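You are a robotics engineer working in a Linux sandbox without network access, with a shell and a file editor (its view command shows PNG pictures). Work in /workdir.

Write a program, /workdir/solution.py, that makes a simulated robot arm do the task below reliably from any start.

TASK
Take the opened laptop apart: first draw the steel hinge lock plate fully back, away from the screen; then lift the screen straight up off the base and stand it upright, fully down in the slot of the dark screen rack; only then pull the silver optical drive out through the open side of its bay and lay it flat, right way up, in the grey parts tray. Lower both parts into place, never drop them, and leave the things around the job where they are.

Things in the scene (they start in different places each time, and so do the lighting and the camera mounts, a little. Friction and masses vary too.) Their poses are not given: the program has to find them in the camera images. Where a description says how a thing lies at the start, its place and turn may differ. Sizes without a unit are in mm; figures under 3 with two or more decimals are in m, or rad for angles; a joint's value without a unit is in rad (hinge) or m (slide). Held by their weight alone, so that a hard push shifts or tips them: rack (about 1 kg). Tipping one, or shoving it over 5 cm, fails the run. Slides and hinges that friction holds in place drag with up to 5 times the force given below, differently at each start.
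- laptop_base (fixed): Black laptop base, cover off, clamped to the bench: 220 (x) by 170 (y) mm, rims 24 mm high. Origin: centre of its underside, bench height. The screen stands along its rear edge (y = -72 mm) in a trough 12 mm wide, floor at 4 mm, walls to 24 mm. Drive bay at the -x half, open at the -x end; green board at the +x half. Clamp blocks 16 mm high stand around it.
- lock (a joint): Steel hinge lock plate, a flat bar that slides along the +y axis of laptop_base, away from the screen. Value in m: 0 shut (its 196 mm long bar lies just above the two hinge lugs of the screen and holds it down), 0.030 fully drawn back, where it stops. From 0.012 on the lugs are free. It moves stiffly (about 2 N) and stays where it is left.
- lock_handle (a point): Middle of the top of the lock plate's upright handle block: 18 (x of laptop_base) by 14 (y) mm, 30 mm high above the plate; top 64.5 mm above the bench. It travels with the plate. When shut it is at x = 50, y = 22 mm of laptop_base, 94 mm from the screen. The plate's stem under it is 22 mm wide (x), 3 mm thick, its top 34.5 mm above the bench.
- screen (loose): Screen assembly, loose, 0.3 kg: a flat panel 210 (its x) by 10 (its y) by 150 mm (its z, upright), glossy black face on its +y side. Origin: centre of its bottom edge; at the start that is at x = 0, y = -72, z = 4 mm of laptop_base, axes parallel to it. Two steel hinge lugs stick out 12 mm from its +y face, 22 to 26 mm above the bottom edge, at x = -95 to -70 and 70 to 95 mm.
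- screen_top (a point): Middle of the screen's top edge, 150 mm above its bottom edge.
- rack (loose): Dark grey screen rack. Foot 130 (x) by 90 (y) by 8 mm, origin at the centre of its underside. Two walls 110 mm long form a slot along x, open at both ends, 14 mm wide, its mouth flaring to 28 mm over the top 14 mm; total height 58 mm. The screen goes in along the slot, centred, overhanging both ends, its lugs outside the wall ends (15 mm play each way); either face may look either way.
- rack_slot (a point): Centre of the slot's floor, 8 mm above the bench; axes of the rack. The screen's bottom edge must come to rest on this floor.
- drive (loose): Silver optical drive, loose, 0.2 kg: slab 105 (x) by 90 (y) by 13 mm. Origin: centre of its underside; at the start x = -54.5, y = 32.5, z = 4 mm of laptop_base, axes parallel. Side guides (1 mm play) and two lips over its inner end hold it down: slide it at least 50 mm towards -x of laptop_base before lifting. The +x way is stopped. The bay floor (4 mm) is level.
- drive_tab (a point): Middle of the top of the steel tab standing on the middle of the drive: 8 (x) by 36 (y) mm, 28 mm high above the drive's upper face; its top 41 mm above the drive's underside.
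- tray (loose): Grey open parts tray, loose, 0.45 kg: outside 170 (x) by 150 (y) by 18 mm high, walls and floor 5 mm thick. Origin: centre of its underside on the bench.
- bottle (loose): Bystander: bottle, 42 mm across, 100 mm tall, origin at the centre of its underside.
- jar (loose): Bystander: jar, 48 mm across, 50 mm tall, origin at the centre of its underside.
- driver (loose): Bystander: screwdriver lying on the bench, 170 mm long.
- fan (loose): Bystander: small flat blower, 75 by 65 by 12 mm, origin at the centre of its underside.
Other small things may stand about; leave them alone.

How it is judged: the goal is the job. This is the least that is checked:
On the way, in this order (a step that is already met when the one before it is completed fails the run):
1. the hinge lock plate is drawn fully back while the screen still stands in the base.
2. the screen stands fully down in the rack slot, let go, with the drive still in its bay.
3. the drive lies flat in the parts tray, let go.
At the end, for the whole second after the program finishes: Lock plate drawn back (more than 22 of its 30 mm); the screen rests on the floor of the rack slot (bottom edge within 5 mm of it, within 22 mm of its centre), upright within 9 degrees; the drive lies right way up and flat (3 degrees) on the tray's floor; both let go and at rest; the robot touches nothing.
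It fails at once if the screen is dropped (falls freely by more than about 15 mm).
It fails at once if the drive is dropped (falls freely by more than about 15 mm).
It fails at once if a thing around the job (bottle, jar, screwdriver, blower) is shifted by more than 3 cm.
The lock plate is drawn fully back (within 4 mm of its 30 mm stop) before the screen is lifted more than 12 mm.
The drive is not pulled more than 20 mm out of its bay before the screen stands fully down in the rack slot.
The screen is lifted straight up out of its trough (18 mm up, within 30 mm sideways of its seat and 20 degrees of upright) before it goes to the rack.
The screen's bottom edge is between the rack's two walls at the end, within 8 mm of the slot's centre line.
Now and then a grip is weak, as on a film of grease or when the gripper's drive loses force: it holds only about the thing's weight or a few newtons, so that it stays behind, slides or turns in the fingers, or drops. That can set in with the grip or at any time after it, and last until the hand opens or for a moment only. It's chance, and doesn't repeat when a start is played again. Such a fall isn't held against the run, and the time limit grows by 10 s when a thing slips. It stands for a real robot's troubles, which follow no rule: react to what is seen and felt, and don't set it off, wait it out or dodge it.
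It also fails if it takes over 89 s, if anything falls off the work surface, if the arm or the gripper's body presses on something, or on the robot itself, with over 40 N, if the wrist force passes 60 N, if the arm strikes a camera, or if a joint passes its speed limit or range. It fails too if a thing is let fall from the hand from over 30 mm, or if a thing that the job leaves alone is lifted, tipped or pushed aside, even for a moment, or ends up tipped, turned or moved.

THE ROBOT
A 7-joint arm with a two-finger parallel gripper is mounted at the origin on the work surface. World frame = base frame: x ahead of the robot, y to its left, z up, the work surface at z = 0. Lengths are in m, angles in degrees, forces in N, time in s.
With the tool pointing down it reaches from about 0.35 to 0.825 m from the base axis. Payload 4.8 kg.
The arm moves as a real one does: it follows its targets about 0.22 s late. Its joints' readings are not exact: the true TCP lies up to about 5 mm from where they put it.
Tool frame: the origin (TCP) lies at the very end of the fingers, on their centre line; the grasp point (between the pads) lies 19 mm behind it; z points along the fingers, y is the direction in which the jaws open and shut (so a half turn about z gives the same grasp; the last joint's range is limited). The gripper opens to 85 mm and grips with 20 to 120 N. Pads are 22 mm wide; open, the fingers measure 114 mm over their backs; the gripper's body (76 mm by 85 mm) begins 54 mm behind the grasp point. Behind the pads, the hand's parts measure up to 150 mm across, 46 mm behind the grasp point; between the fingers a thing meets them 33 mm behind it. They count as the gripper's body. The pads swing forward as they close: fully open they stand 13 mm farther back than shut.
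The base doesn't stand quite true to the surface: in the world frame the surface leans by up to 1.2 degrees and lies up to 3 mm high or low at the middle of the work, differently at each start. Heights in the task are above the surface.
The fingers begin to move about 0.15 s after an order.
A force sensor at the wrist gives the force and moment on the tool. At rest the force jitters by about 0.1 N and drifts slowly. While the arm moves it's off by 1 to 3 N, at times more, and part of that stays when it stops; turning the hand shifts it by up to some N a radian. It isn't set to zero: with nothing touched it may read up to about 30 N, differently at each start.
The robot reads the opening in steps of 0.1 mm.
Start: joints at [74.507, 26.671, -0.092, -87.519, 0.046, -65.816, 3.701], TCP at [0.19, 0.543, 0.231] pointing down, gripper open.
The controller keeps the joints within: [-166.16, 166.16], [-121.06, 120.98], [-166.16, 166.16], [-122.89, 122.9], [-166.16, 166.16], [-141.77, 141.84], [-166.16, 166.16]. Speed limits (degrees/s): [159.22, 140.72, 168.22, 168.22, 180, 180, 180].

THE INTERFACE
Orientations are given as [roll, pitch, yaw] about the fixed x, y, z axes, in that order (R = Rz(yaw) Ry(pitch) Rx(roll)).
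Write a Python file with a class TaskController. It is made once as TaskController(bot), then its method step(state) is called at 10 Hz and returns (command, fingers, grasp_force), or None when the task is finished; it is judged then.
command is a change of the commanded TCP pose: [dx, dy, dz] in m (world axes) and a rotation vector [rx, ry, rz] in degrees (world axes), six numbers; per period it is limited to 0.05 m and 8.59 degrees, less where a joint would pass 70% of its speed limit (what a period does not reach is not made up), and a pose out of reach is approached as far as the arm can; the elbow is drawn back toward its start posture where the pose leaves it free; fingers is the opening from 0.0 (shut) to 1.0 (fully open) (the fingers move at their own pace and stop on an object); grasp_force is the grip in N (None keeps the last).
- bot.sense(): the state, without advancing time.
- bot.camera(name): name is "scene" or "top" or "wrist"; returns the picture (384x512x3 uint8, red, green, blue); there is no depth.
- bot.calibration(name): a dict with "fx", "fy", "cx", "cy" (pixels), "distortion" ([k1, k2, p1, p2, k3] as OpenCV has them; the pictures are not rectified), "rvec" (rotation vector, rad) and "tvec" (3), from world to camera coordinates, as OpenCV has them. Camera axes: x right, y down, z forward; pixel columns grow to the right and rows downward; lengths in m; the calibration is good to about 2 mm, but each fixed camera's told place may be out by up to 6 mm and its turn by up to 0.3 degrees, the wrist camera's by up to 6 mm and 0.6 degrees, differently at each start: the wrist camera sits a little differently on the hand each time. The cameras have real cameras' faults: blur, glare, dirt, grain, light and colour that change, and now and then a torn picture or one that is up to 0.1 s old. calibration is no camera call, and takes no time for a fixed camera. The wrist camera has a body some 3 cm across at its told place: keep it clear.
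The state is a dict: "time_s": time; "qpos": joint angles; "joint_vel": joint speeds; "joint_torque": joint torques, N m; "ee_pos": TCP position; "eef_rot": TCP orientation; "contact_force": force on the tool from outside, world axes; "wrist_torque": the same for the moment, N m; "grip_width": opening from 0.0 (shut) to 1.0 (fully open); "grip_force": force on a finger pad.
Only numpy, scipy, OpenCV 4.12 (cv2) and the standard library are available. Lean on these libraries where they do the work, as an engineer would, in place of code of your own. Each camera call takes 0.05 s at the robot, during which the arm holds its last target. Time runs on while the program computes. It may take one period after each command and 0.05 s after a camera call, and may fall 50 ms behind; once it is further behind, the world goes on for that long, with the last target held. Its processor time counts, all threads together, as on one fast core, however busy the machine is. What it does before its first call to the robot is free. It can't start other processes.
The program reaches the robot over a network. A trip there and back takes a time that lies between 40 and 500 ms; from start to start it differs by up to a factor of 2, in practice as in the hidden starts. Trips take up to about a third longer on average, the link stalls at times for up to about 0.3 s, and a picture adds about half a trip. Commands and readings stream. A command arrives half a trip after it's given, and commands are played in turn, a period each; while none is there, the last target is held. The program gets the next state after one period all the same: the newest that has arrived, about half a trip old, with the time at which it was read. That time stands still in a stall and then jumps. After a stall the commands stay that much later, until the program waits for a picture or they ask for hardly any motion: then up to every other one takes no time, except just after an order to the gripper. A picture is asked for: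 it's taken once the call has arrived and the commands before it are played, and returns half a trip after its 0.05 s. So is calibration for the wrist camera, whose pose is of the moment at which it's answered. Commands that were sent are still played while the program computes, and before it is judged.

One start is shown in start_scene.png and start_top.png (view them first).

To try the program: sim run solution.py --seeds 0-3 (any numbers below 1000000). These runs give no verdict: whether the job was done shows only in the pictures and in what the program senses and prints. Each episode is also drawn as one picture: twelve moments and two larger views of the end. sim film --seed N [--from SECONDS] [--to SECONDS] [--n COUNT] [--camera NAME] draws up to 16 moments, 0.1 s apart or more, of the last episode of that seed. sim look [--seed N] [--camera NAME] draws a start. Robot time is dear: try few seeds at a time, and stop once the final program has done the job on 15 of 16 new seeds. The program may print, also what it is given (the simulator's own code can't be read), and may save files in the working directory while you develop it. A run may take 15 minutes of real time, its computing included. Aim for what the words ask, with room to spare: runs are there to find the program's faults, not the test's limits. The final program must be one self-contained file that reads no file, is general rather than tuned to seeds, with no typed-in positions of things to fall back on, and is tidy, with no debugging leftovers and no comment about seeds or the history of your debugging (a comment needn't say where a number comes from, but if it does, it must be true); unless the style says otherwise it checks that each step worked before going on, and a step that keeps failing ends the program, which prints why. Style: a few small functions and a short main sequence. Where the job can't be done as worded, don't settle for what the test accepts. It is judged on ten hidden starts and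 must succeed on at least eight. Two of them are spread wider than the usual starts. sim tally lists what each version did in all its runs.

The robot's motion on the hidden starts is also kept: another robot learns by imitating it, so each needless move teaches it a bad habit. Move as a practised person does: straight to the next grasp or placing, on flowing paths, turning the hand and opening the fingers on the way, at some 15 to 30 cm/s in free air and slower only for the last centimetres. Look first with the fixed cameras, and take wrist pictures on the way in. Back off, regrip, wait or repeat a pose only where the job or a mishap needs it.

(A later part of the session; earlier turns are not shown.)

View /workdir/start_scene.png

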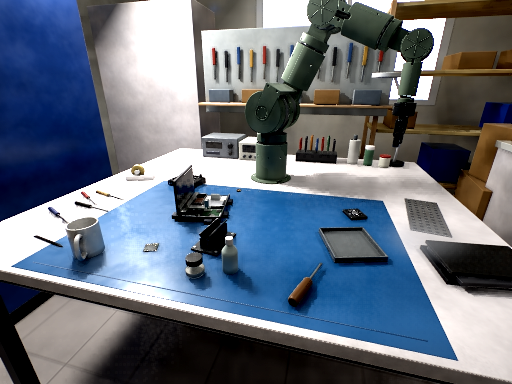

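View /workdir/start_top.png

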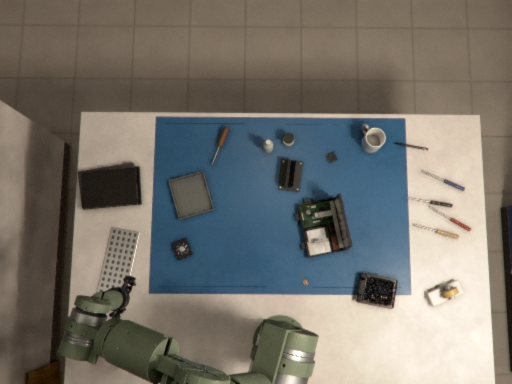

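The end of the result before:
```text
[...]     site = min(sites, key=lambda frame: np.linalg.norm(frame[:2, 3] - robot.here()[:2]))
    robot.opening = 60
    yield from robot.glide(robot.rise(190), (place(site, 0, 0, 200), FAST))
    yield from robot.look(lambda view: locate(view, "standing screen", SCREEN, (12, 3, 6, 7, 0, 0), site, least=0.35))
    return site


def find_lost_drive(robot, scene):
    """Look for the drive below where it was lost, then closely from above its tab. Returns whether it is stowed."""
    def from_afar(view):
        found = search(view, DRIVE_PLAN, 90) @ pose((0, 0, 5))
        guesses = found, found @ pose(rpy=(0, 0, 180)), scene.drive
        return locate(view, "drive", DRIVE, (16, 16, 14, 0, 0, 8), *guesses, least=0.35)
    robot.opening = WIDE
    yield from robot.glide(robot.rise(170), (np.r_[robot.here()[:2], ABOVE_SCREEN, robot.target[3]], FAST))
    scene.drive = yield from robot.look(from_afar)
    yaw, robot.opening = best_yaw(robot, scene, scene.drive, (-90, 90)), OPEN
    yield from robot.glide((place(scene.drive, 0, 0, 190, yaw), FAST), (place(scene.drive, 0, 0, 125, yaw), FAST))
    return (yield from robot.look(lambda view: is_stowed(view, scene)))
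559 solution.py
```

```bash
cd /workdir && md5sum solution.py && sim run solution.py --seeds 300-303
```

```text
b22016c4de4c1b510a9398f8f1e97837  solution.py
seed 300: ran (31.23 s, 1.23 s of it while the program computed)
  peaks (forces smoothed over 0.04 s; joint_speed as a share of its limit): {'wrist_N': 23.48, 'joint_speed': 0.3}
seed 301: ran (32.77 s, 1.13 s of it while the program computed)
  peaks (forces smoothed over 0.04 s; joint_speed as a share of its limit): {'wrist_N': 25.65, 'joint_speed': 0.29}
seed 302: ran (34.05 s, 1.1 s of it while the program computed)
  peaks (forces smoothed over 0.04 s; joint_speed as a share of its limit): {'wrist_N': 28.19, 'joint_speed': 0.26}
seed 303: ran (35.39 s, 1.21 s of it while the program computed)
  peaks (forces smoothed over 0.04 s; joint_speed as a share of its limit): {'wrist_N': 32.67, 'joint_speed': 0.28}
seed 300 drawn, picture: /workdir/pics/film_36_300.png
seed 301 drawn, picture: /workdir/pics/film_36_301.png
seed 302 drawn, picture: /workdir/pics/film_36_302.png
seed 303 drawn, picture: /workdir/pics/film_36_303.png
4 run
```

View /workdir/pics/film_36_300.png

```bash
cd /workdir && cat > dev/ends.py <<'E'
import sys,glob,cv2,numpy as np
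rows=[]
for s in sys.argv[1:]:
    f=sorted(glob.glob(f'pics/film_*_{s}.png'),key=lambda x:int(x.split('_')[1]))[-1];im=cv2.imread(f)
    a=cv2.resize(im[60:225,20:300],(560,330));b=cv2.resize(im[510:675,920:1200],(560,330));c=cv2.resize(im[675:,:600],(440,330));t=cv2.resize(im[770:1040,740:1100],(440,330))
    r=np.hstack([a,b,c,t]);cv2.putText(r,s,(5,25),0,.9,(0,255,255),2);rows.append(r)
cv2.imwrite('/tmp/e.png',np.vstack(rows))
E
python3 dev/ends.py 300 301 302 303
```

View /tmp/e.png

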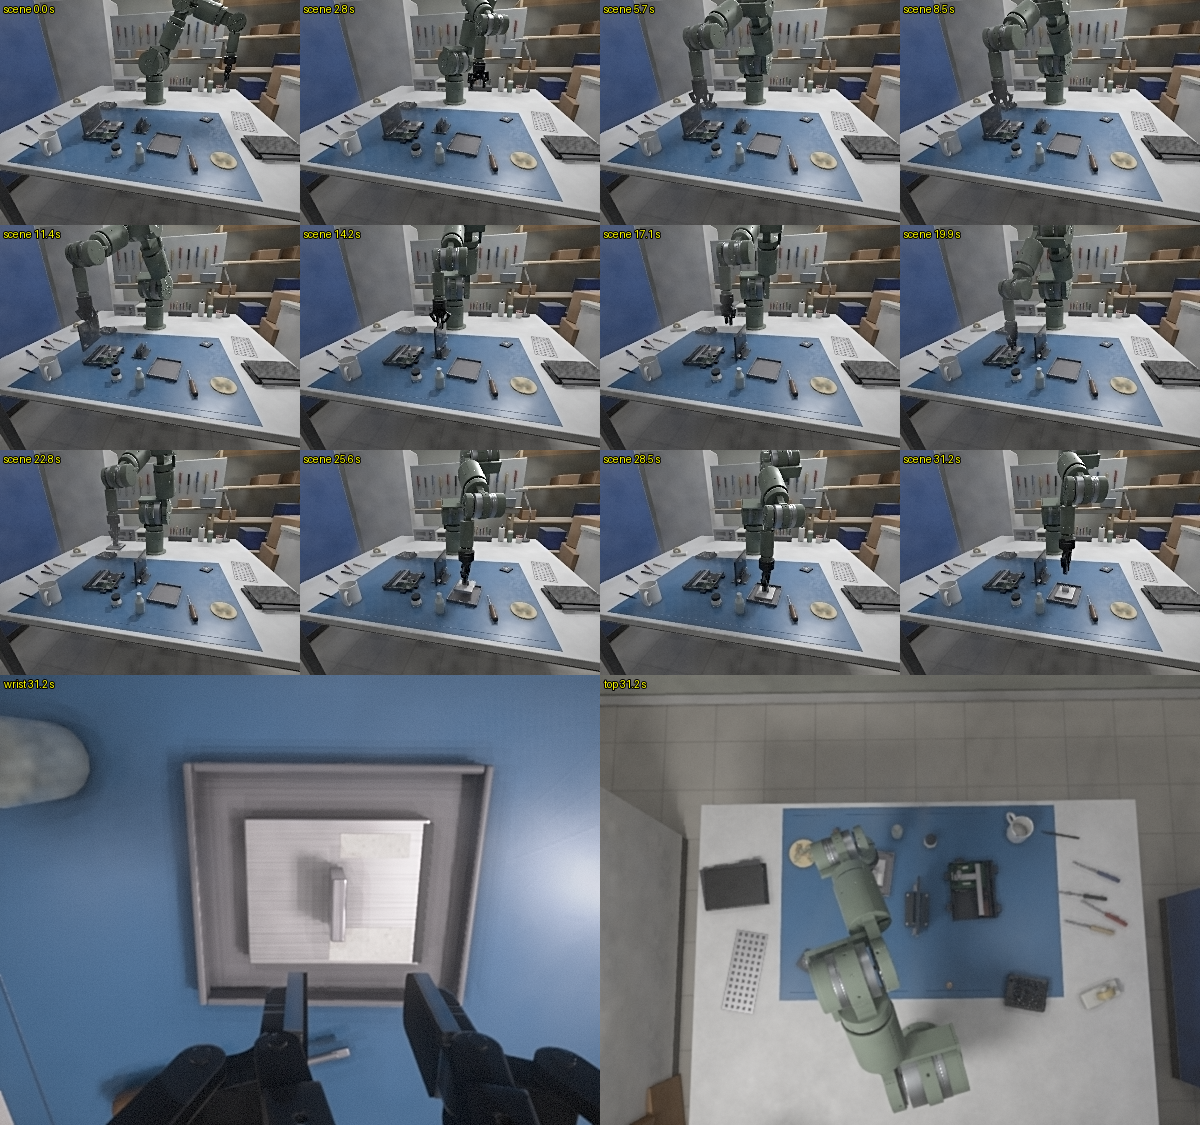

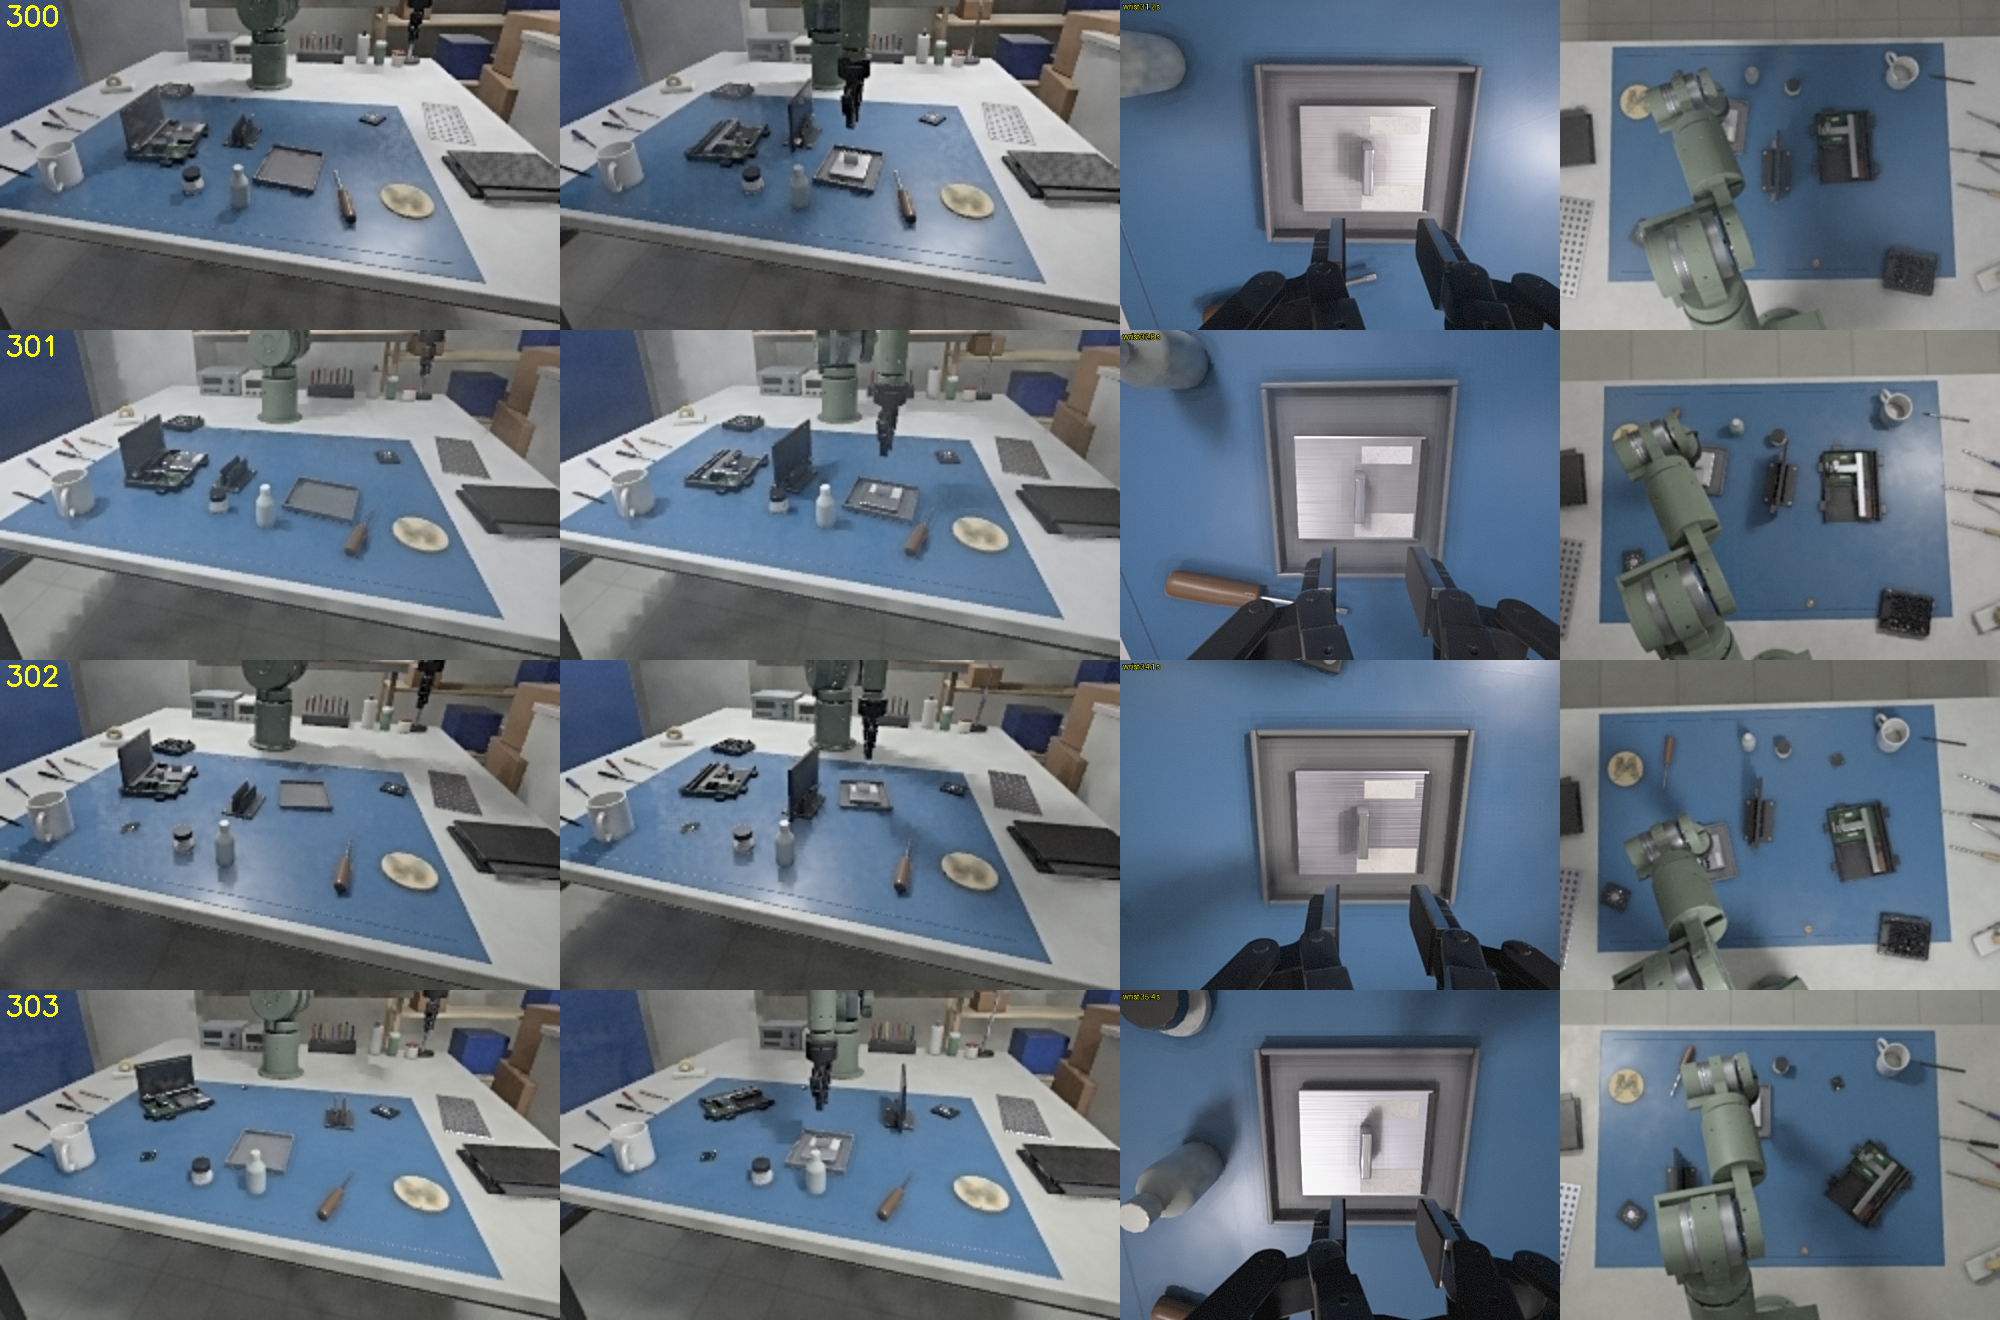

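```bash
cd /workdir && sim run solution.py --seeds 304-307 | grep -v drawn; python3 dev/ends.py 304 305 306 307
```

View /tmp/e.png

```text
seed 304: ran (34.63 s, 1.2 s of it while the program computed)
  peaks (forces smoothed over 0.04 s; joint_speed as a share of its limit): {'wrist_N': 34.06, 'joint_speed': 0.27}
seed 305: ran (35.24 s, 1.23 s of it while the program computed)
  peaks (forces smoothed over 0.04 s; joint_speed as a share of its limit): {'wrist_N': 26.13, 'joint_speed': 0.25}
seed 306: ran (34.51 s, 1.07 s of it while the program computed)
  peaks (forces smoothed over 0.04 s; joint_speed as a share of its limit): {'wrist_N': 26.05, 'joint_speed': 0.27}
seed 307: ran (40.22 s, 1.34 s of it while the program computed)
  peaks (forces smoothed over 0.04 s; joint_speed as a share of its limit): {'wrist_N': 27.67, 'joint_speed': 0.24}
  printed:
    stow_drive: the part slipped out of the fingers
4 run
```

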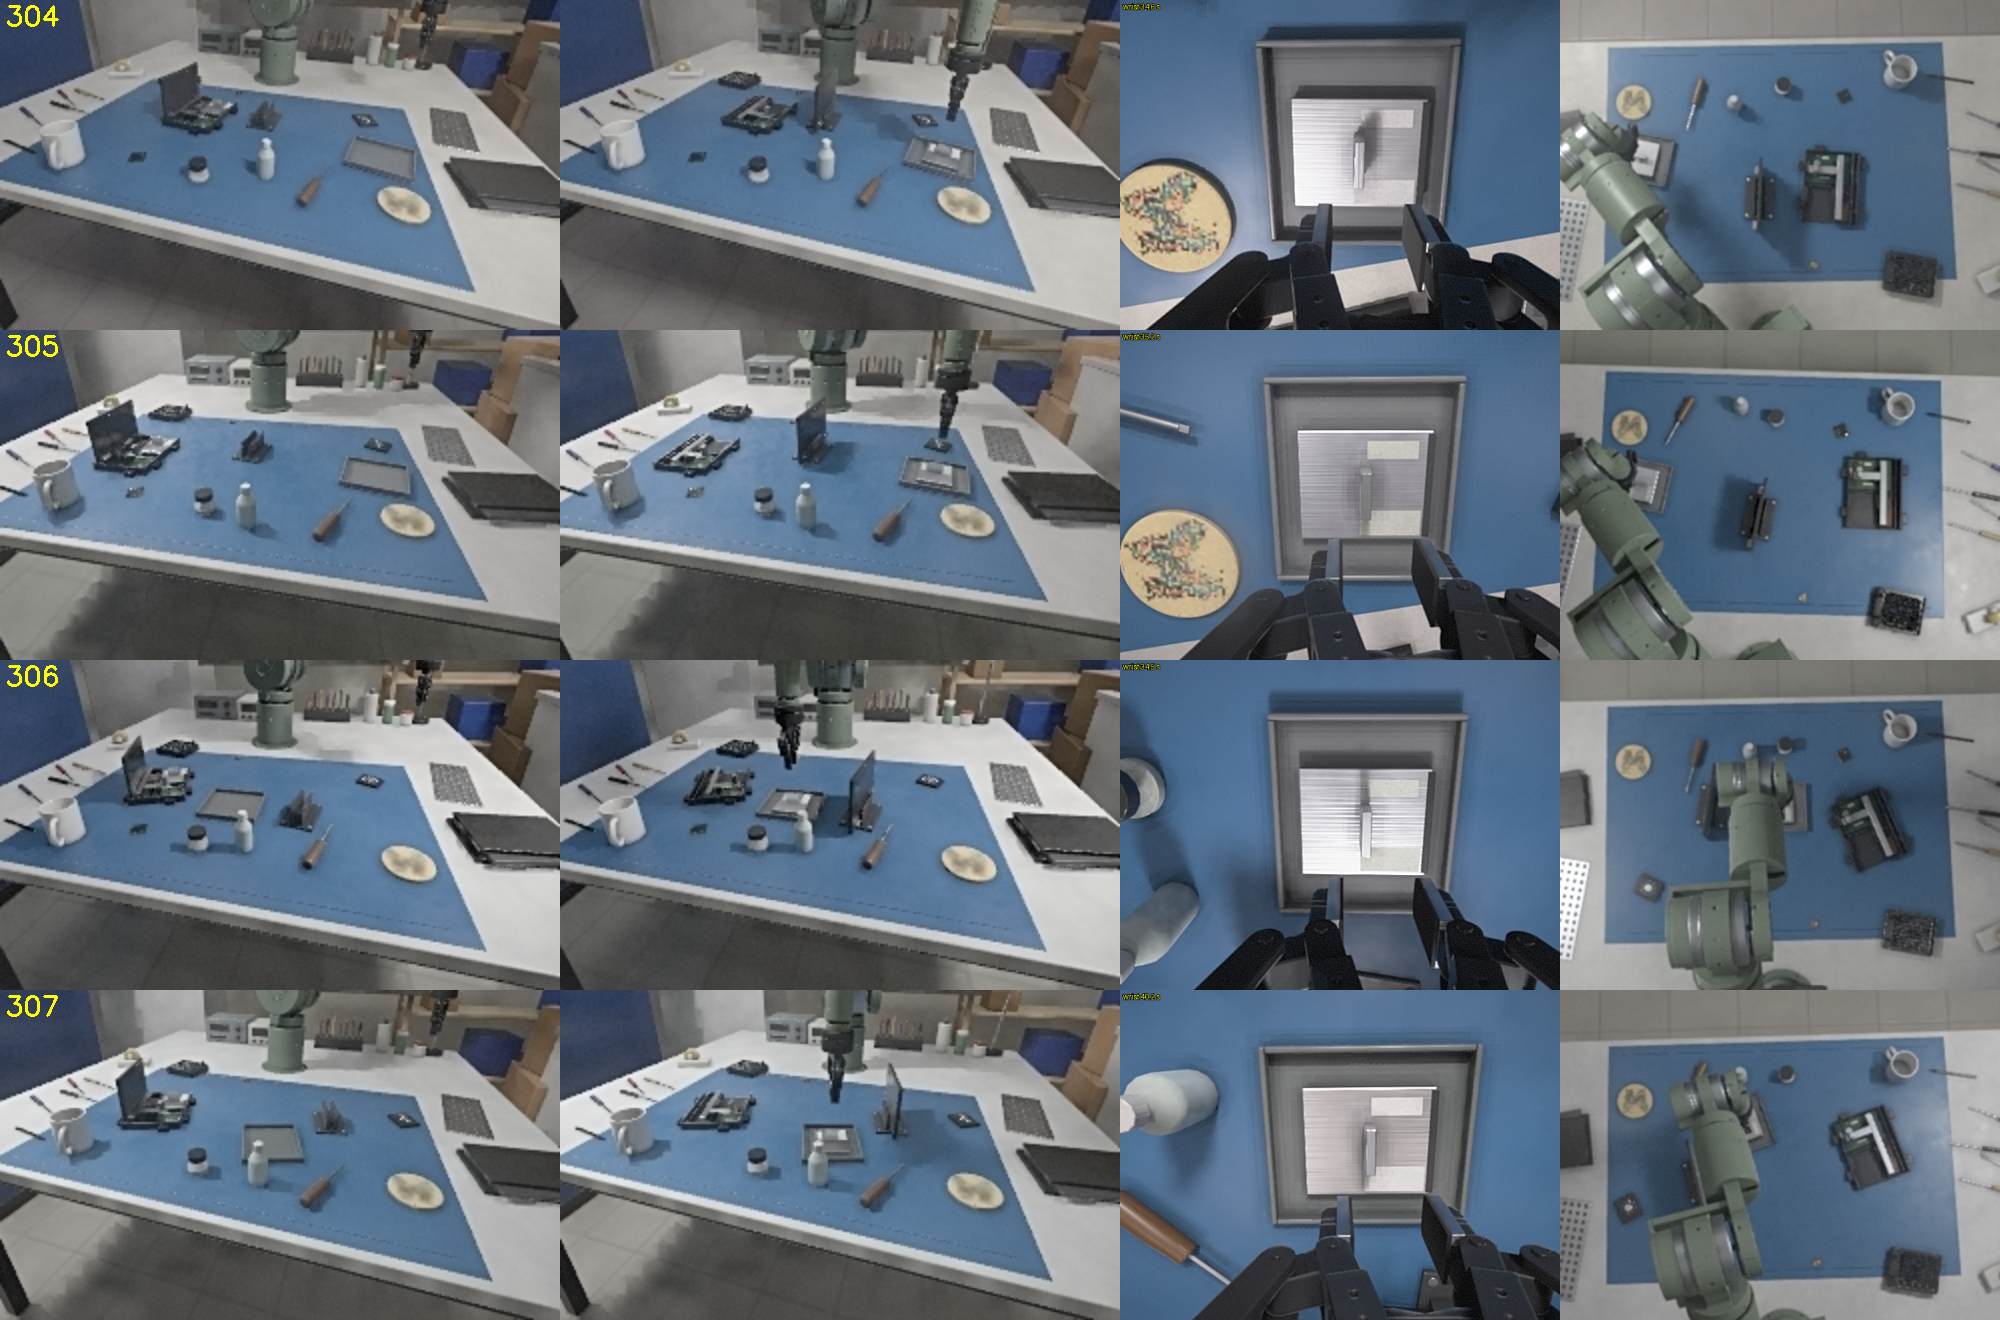

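```bash
cd /workdir && sim film --seed 307 --from 22.5 --to 28.5 --n 16 --camera wrist; python3 dev/log.py g_s22 23.8 25.6 | grep err | cut -c1-150
```

```text
picture: /workdir/pics/part_3_307.png
23.82 [ 479.5 -173.2   25.1  -97.1] err [ 9.4 -0.8  0.9] F [0.2 0.1 0.9] w 12.0 g 0 stow_drive/take_drive/glide
23.93 [ 478.0 -173.0   25.1  -97.1] err [ 9.6 -0.5  0.7] F [ 3.2  0.1 16.4] w 7.4 g 25 stow_drive/take_drive/glide
24.02 [ 478.0 -173.0   25.1  -97.1] err [ 7.8 -0.5  0.7] F [ 2.2 -0.6 12.4] w 7.4 g 24 stow_drive/take_drive/glide
24.12 [ 478.0 -173.0   27.1  -97.1] err [ 4.4  0.1 -1.6] F [ 0.2 -0.3  1.7] w 7.6 g 14 stow_drive/take_drive/grip
24.23 [ 478.0 -173.0   27.5  -97.1] err [ 1.3  0.6 -2.3] F [ 0.1 -0.1  0.2] w 7.8 g 6 stow_drive/glide
24.32 [ 478.0 -173.0   29.2  -97.1] err [ 0.2  0.7 -3.6] F [ 0.5  0.4 -0.7] w 7.8 g 6 stow_drive/glide
24.43 [ 478.0 -173.0   32.5  -97.1] err [ 0.4  0.5 -6.1] F [-0.2  0.2 -0.5] w 7.8 g 5 stow_drive/glide
24.52 [ 478.0 -173.0   37.1  -97.1] err [ 1.0  0.2 -9.6] F [-0.2  0.7 -0.4] w 7.8 g 5 stow_drive/glide
24.62 [ 478.0 -173.0   42.1  -97.1] err [  1.6  -0.1 -13.2] F [-0.5  0.3 -0.5] w 7.8 g 5 stow_drive/glide
24.73 [ 478.0 -173.0   49.0  -97.1] err [  1.4  -0.1 -17.9] F [-0.0  0.5  0.2] w 7.8 g 5 stow_drive/glide
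24.82 [ 478.0 -173.0   61.7  -97.1] err [  0.4   0.2 -27.1] F [ 0.3  0.2 -0.2] w 7.8 g 5 stow_drive/glide
24.93 [ 478.0 -173.0   82.0  -97.1] err [ -0.5   0.5 -42.8] F [ 0.4  0.3 -0.0] w 7.8 g 6 stow_drive/glide
25.02 [ 478.0 -173.0  108.1  -97.1] err [ -1.9   1.0 -63.0] F [-0.4  0.1  0.9] w 5.3 g 0 stow_drive/glide
25.12 [ 478.0 -173.0  110.4  -97.1] err [ -5.0   2.0 -57.1] F [-1.3  0.7 -0.2] w 0.0 g 0 stow_drive/find_lost_drive/glide
25.23 [ 478.0 -173.0  119.8  -97.1] err [ -6.2   2.8 -52.3] F [-0.3  0.8 -0.4] w 0.0 g 0 stow_drive/find_lost_drive/glide
25.32 [ 477.8 -172.9  138.4  -97.1] err [ -4.0   1.5 -50.8] F [ 0.2 -1.2  0.3] w 0.0 g 0 stow_drive/find_lost_drive/glide
25.43 [ 477.0 -172.6  163.6  -97.1] err [  0.0  -0.1 -58.7] F [-0.8  0.9  1.4] w 12.0 g 0 stow_drive/find_lost_drive/glide
25.52 [ 475.6 -172.0  188.0  -97.1] err [  1.7  -0.7 -71.7] F [0.4 0.7 0.6] w 27.0 g 0 stow_drive/find_lost_drive/glide
```

View /workdir/pics/part_3_307.png

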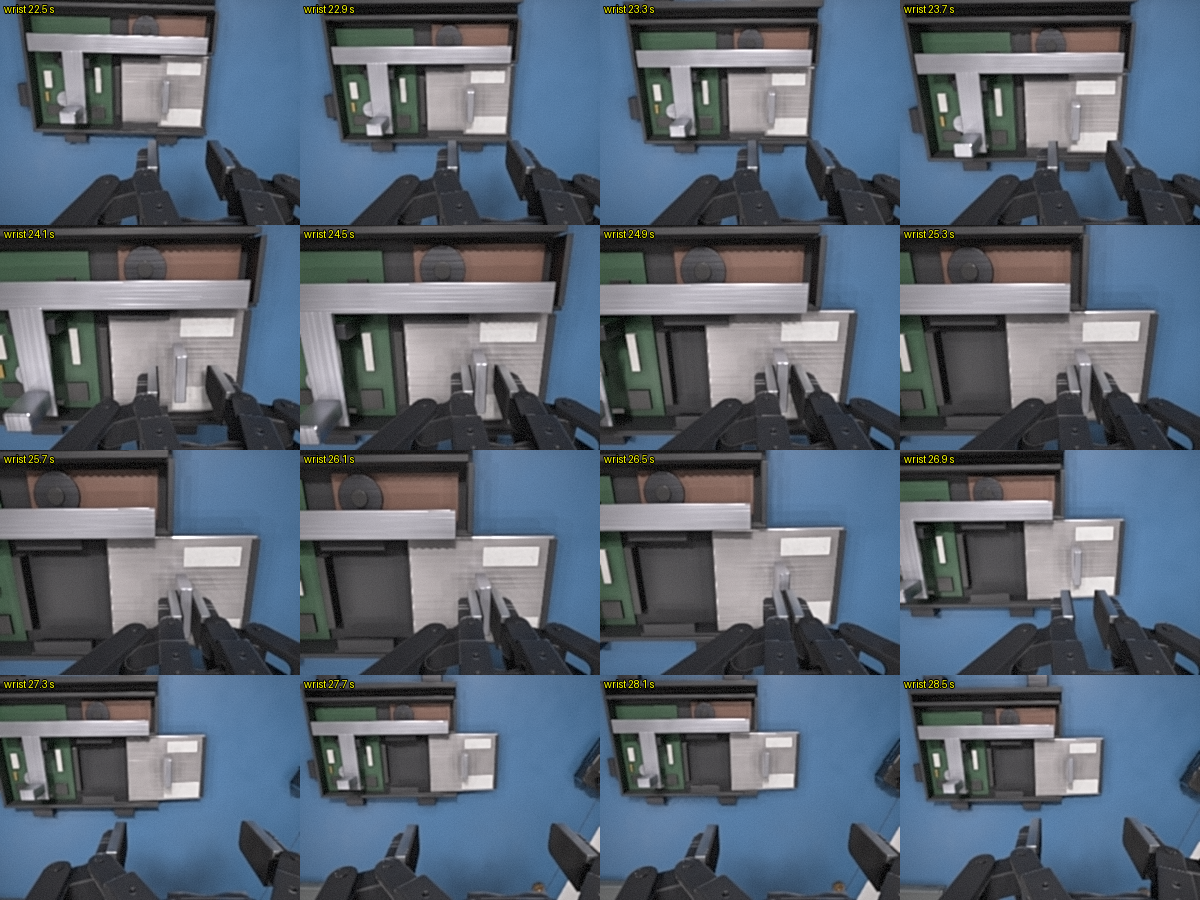

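```bash
cd /workdir && sim run solution.py --seeds 308-311 | grep -v drawn; python3 dev/ends.py 308 309 310 311
```

View /tmp/e.png

```text
seed 308: ran (36.55 s, 1.34 s of it while the program computed)
  peaks (forces smoothed over 0.04 s; joint_speed as a share of its limit): {'wrist_N': 29.51, 'joint_speed': 0.25}
  printed:
    stow_drive: the part slipped out of the fingers
seed 309: ran (35.12 s, 1.31 s of it while the program computed)
  peaks (forces smoothed over 0.04 s; joint_speed as a share of its limit): {'wrist_N': 28.97, 'joint_speed': 0.23}
seed 310: ran (34.86 s, 1.23 s of it while the program computed)
  peaks (forces smoothed over 0.04 s; joint_speed as a share of its limit): {'wrist_N': 40.0, 'joint_speed': 0.27}
seed 311: ran (35.54 s, 1.18 s of it while the program computed)
  peaks (forces smoothed over 0.04 s; joint_speed as a share of its limit): {'wrist_N': 23.96, 'joint_speed': 0.24}
4 run
```

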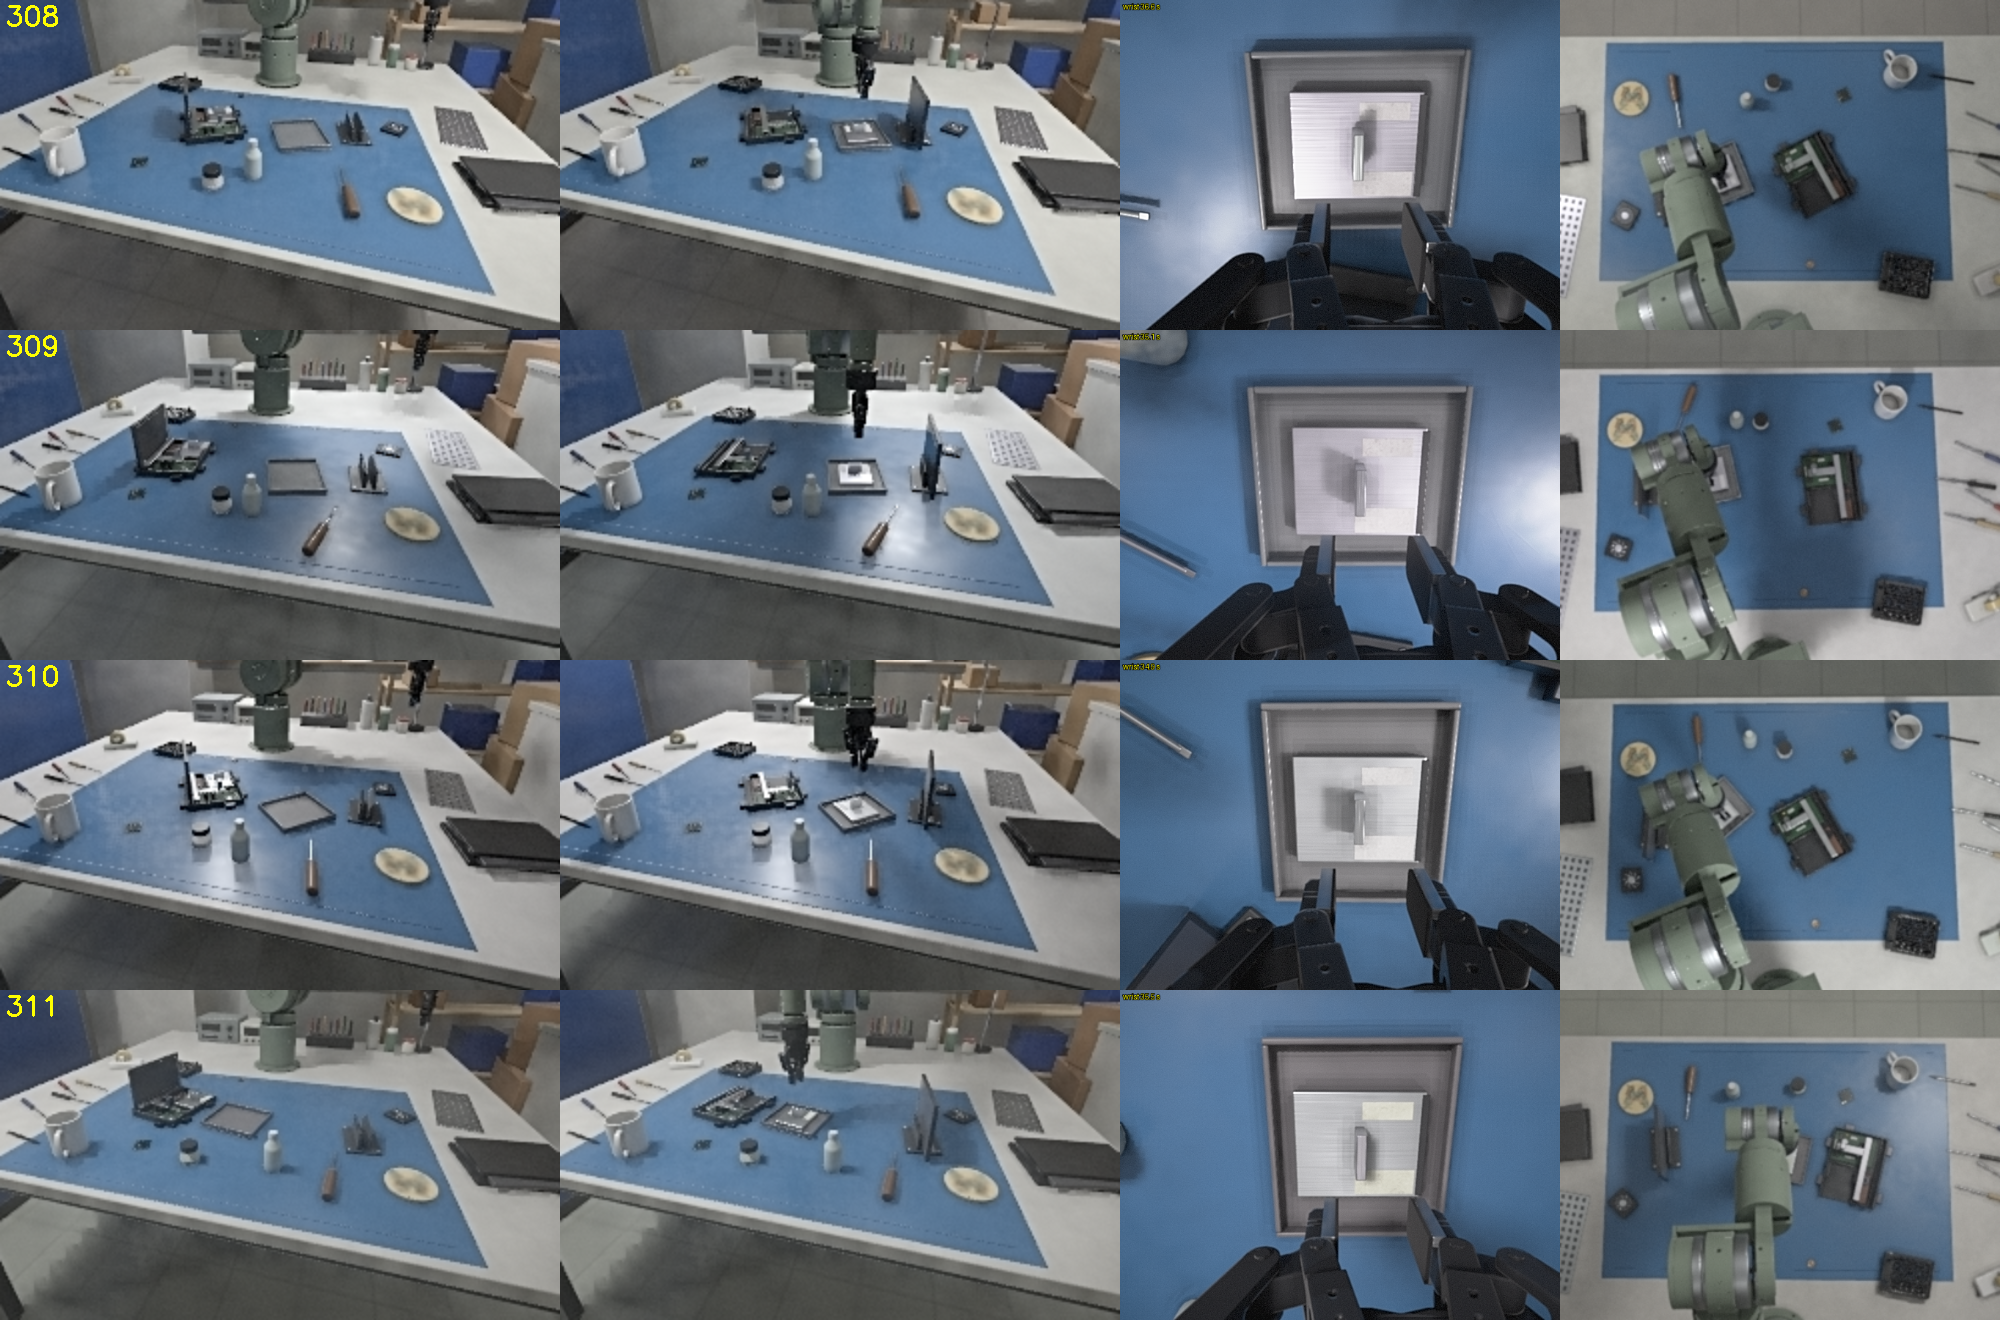

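```bash
cd /workdir && md5sum solution.py && sim film --seed 308 --from 20.5 --to 28 --n 16 --camera wrist && cp "$(ls -t pics/part_*_308.png | head -1)" /tmp/f308.png; sim run solution.py --seeds 312-315 | grep -v drawn; python3 dev/ends.py 312 313 314 315
```

View /tmp/f308.png

View /tmp/e.png

```text
b22016c4de4c1b510a9398f8f1e97837  solution.py
picture: /workdir/pics/part_4_308.png
seed 312: ran (34.04 s, 1.24 s of it while the program computed)
  peaks (forces smoothed over 0.04 s; joint_speed as a share of its limit): {'wrist_N': 39.24, 'joint_speed': 0.34}
seed 313: ran (32.17 s, 1.12 s of it while the program computed)
  peaks (forces smoothed over 0.04 s; joint_speed as a share of its limit): {'wrist_N': 24.18, 'joint_speed': 0.23}
seed 314: ran (35.03 s, 1.12 s of it while the program computed)
  peaks (forces smoothed over 0.04 s; joint_speed as a share of its limit): {'wrist_N': 29.07, 'joint_speed': 0.27}
seed 315: ran (37.56 s, 1.16 s of it while the program computed)
  peaks (forces smoothed over 0.04 s; joint_speed as a share of its limit): {'wrist_N': 25.27, 'joint_speed': 0.28}
4 run
```

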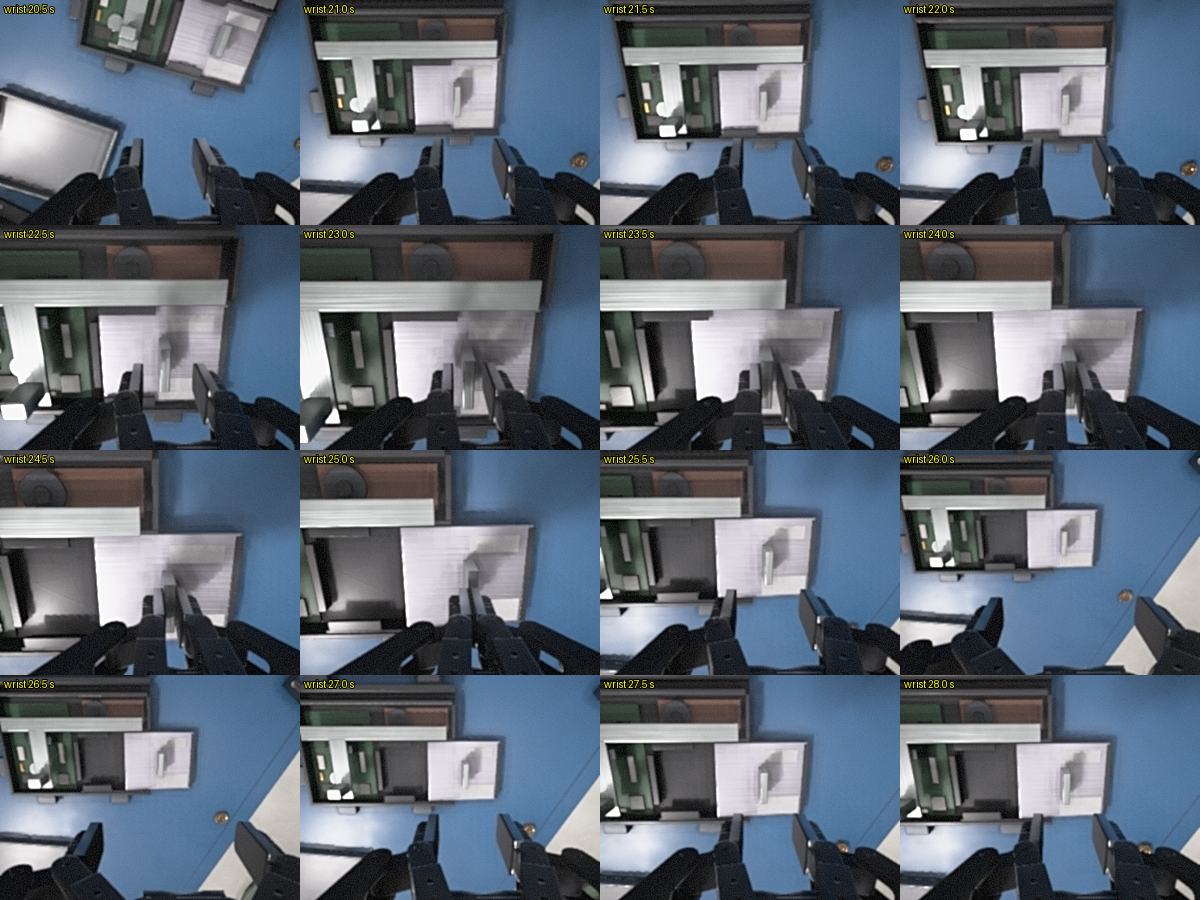

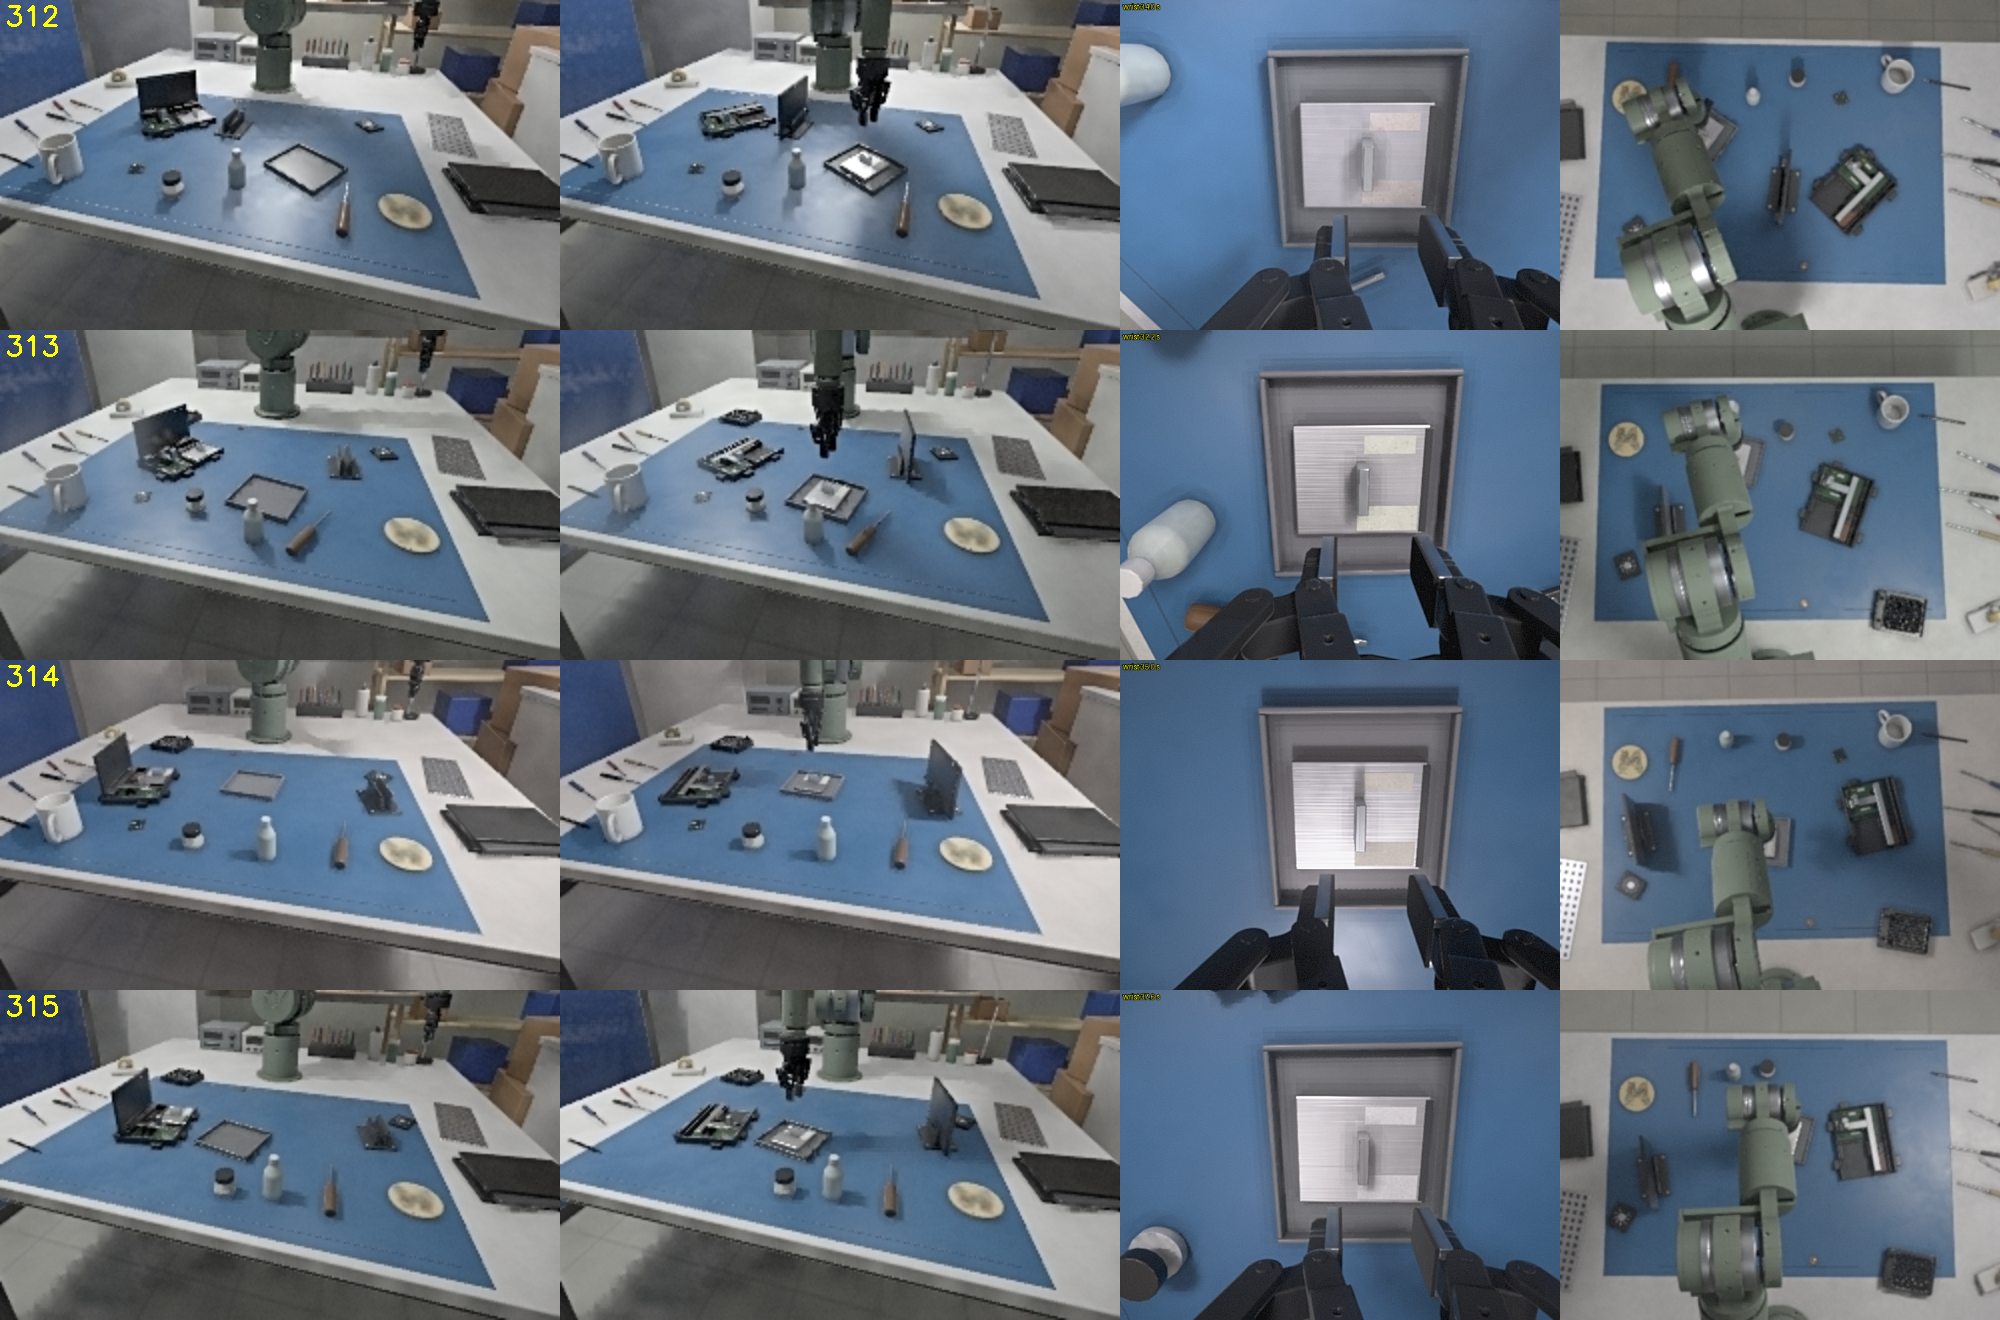

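```bash
cd /workdir && sim tally; md5sum solution.py; grep -nE "open\(|seed|pickle|imwrite|print" solution.py
```

```text
versions 1-4: 6 runs
version 5, dev/run.py: 1 runs, on seeds 1; peak wrist force 0 N, highest fall 0 mm, largest shift of a thing to be left alone 0 mm
version 6, dev/run.py: 1 runs, on seeds 1; peak wrist force 60 N, highest fall 0 mm, largest shift of a thing to be left alone 0 mm
version 7, dev/run.py: 1 runs, on seeds 1; peak wrist force 60 N, highest fall 0 mm, largest shift of a thing to be left alone 0 mm
version 8, dev/run.py: 1 runs, on seeds 1; peak wrist force 35 N, highest fall 0 mm, largest shift of a thing to be left alone 0 mm
version 9, dev/run.py: 6 runs, on seeds 2-7; peak wrist force 61 N, highest fall 0 mm, largest shift of a thing to be left alone 0 mm
version 10, dev/run.py: 2 runs, on seeds 2-3; peak wrist force 61 N, highest fall 0 mm, largest shift of a thing to be left alone 0 mm
version 11, dev/run.py: 8 runs, on seeds 12-19; peak wrist force 50 N, highest fall 0 mm, largest shift of a thing to be left alone 0 mm
version 12, dev/run.py: 1 runs, on seeds 20; peak wrist force 30 N, highest fall 0 mm, largest shift of a thing to be left alone 0 mm
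version 13, dev/run.py: 1 runs, on seeds 21; peak wrist force 47 N, highest fall 68 mm, largest shift of a thing to be left alone 0 mm
version 14, dev/run.py: 3 runs, on seeds 22-24; peak wrist force 59 N, highest fall 0 mm, largest shift of a thing to be left alone 0 mm
version 15, dev/run.py: 1 runs, on seeds 24; peak wrist force 26 N, highest fall 73 mm, largest shift of a thing to be left alone 0 mm
version 16, solution.py as it stands: 16 runs, on seeds 300-315; peak wrist force 40 N, highest fall 1 mm, largest shift of a thing to be left alone 0 mm
b22016c4de4c1b510a9398f8f1e97837  solution.py
546:                print(f"{step.__name__}: {reason}")
548:            print(f"Stopped: {step.__name__} failed {TRIES} times.")
```

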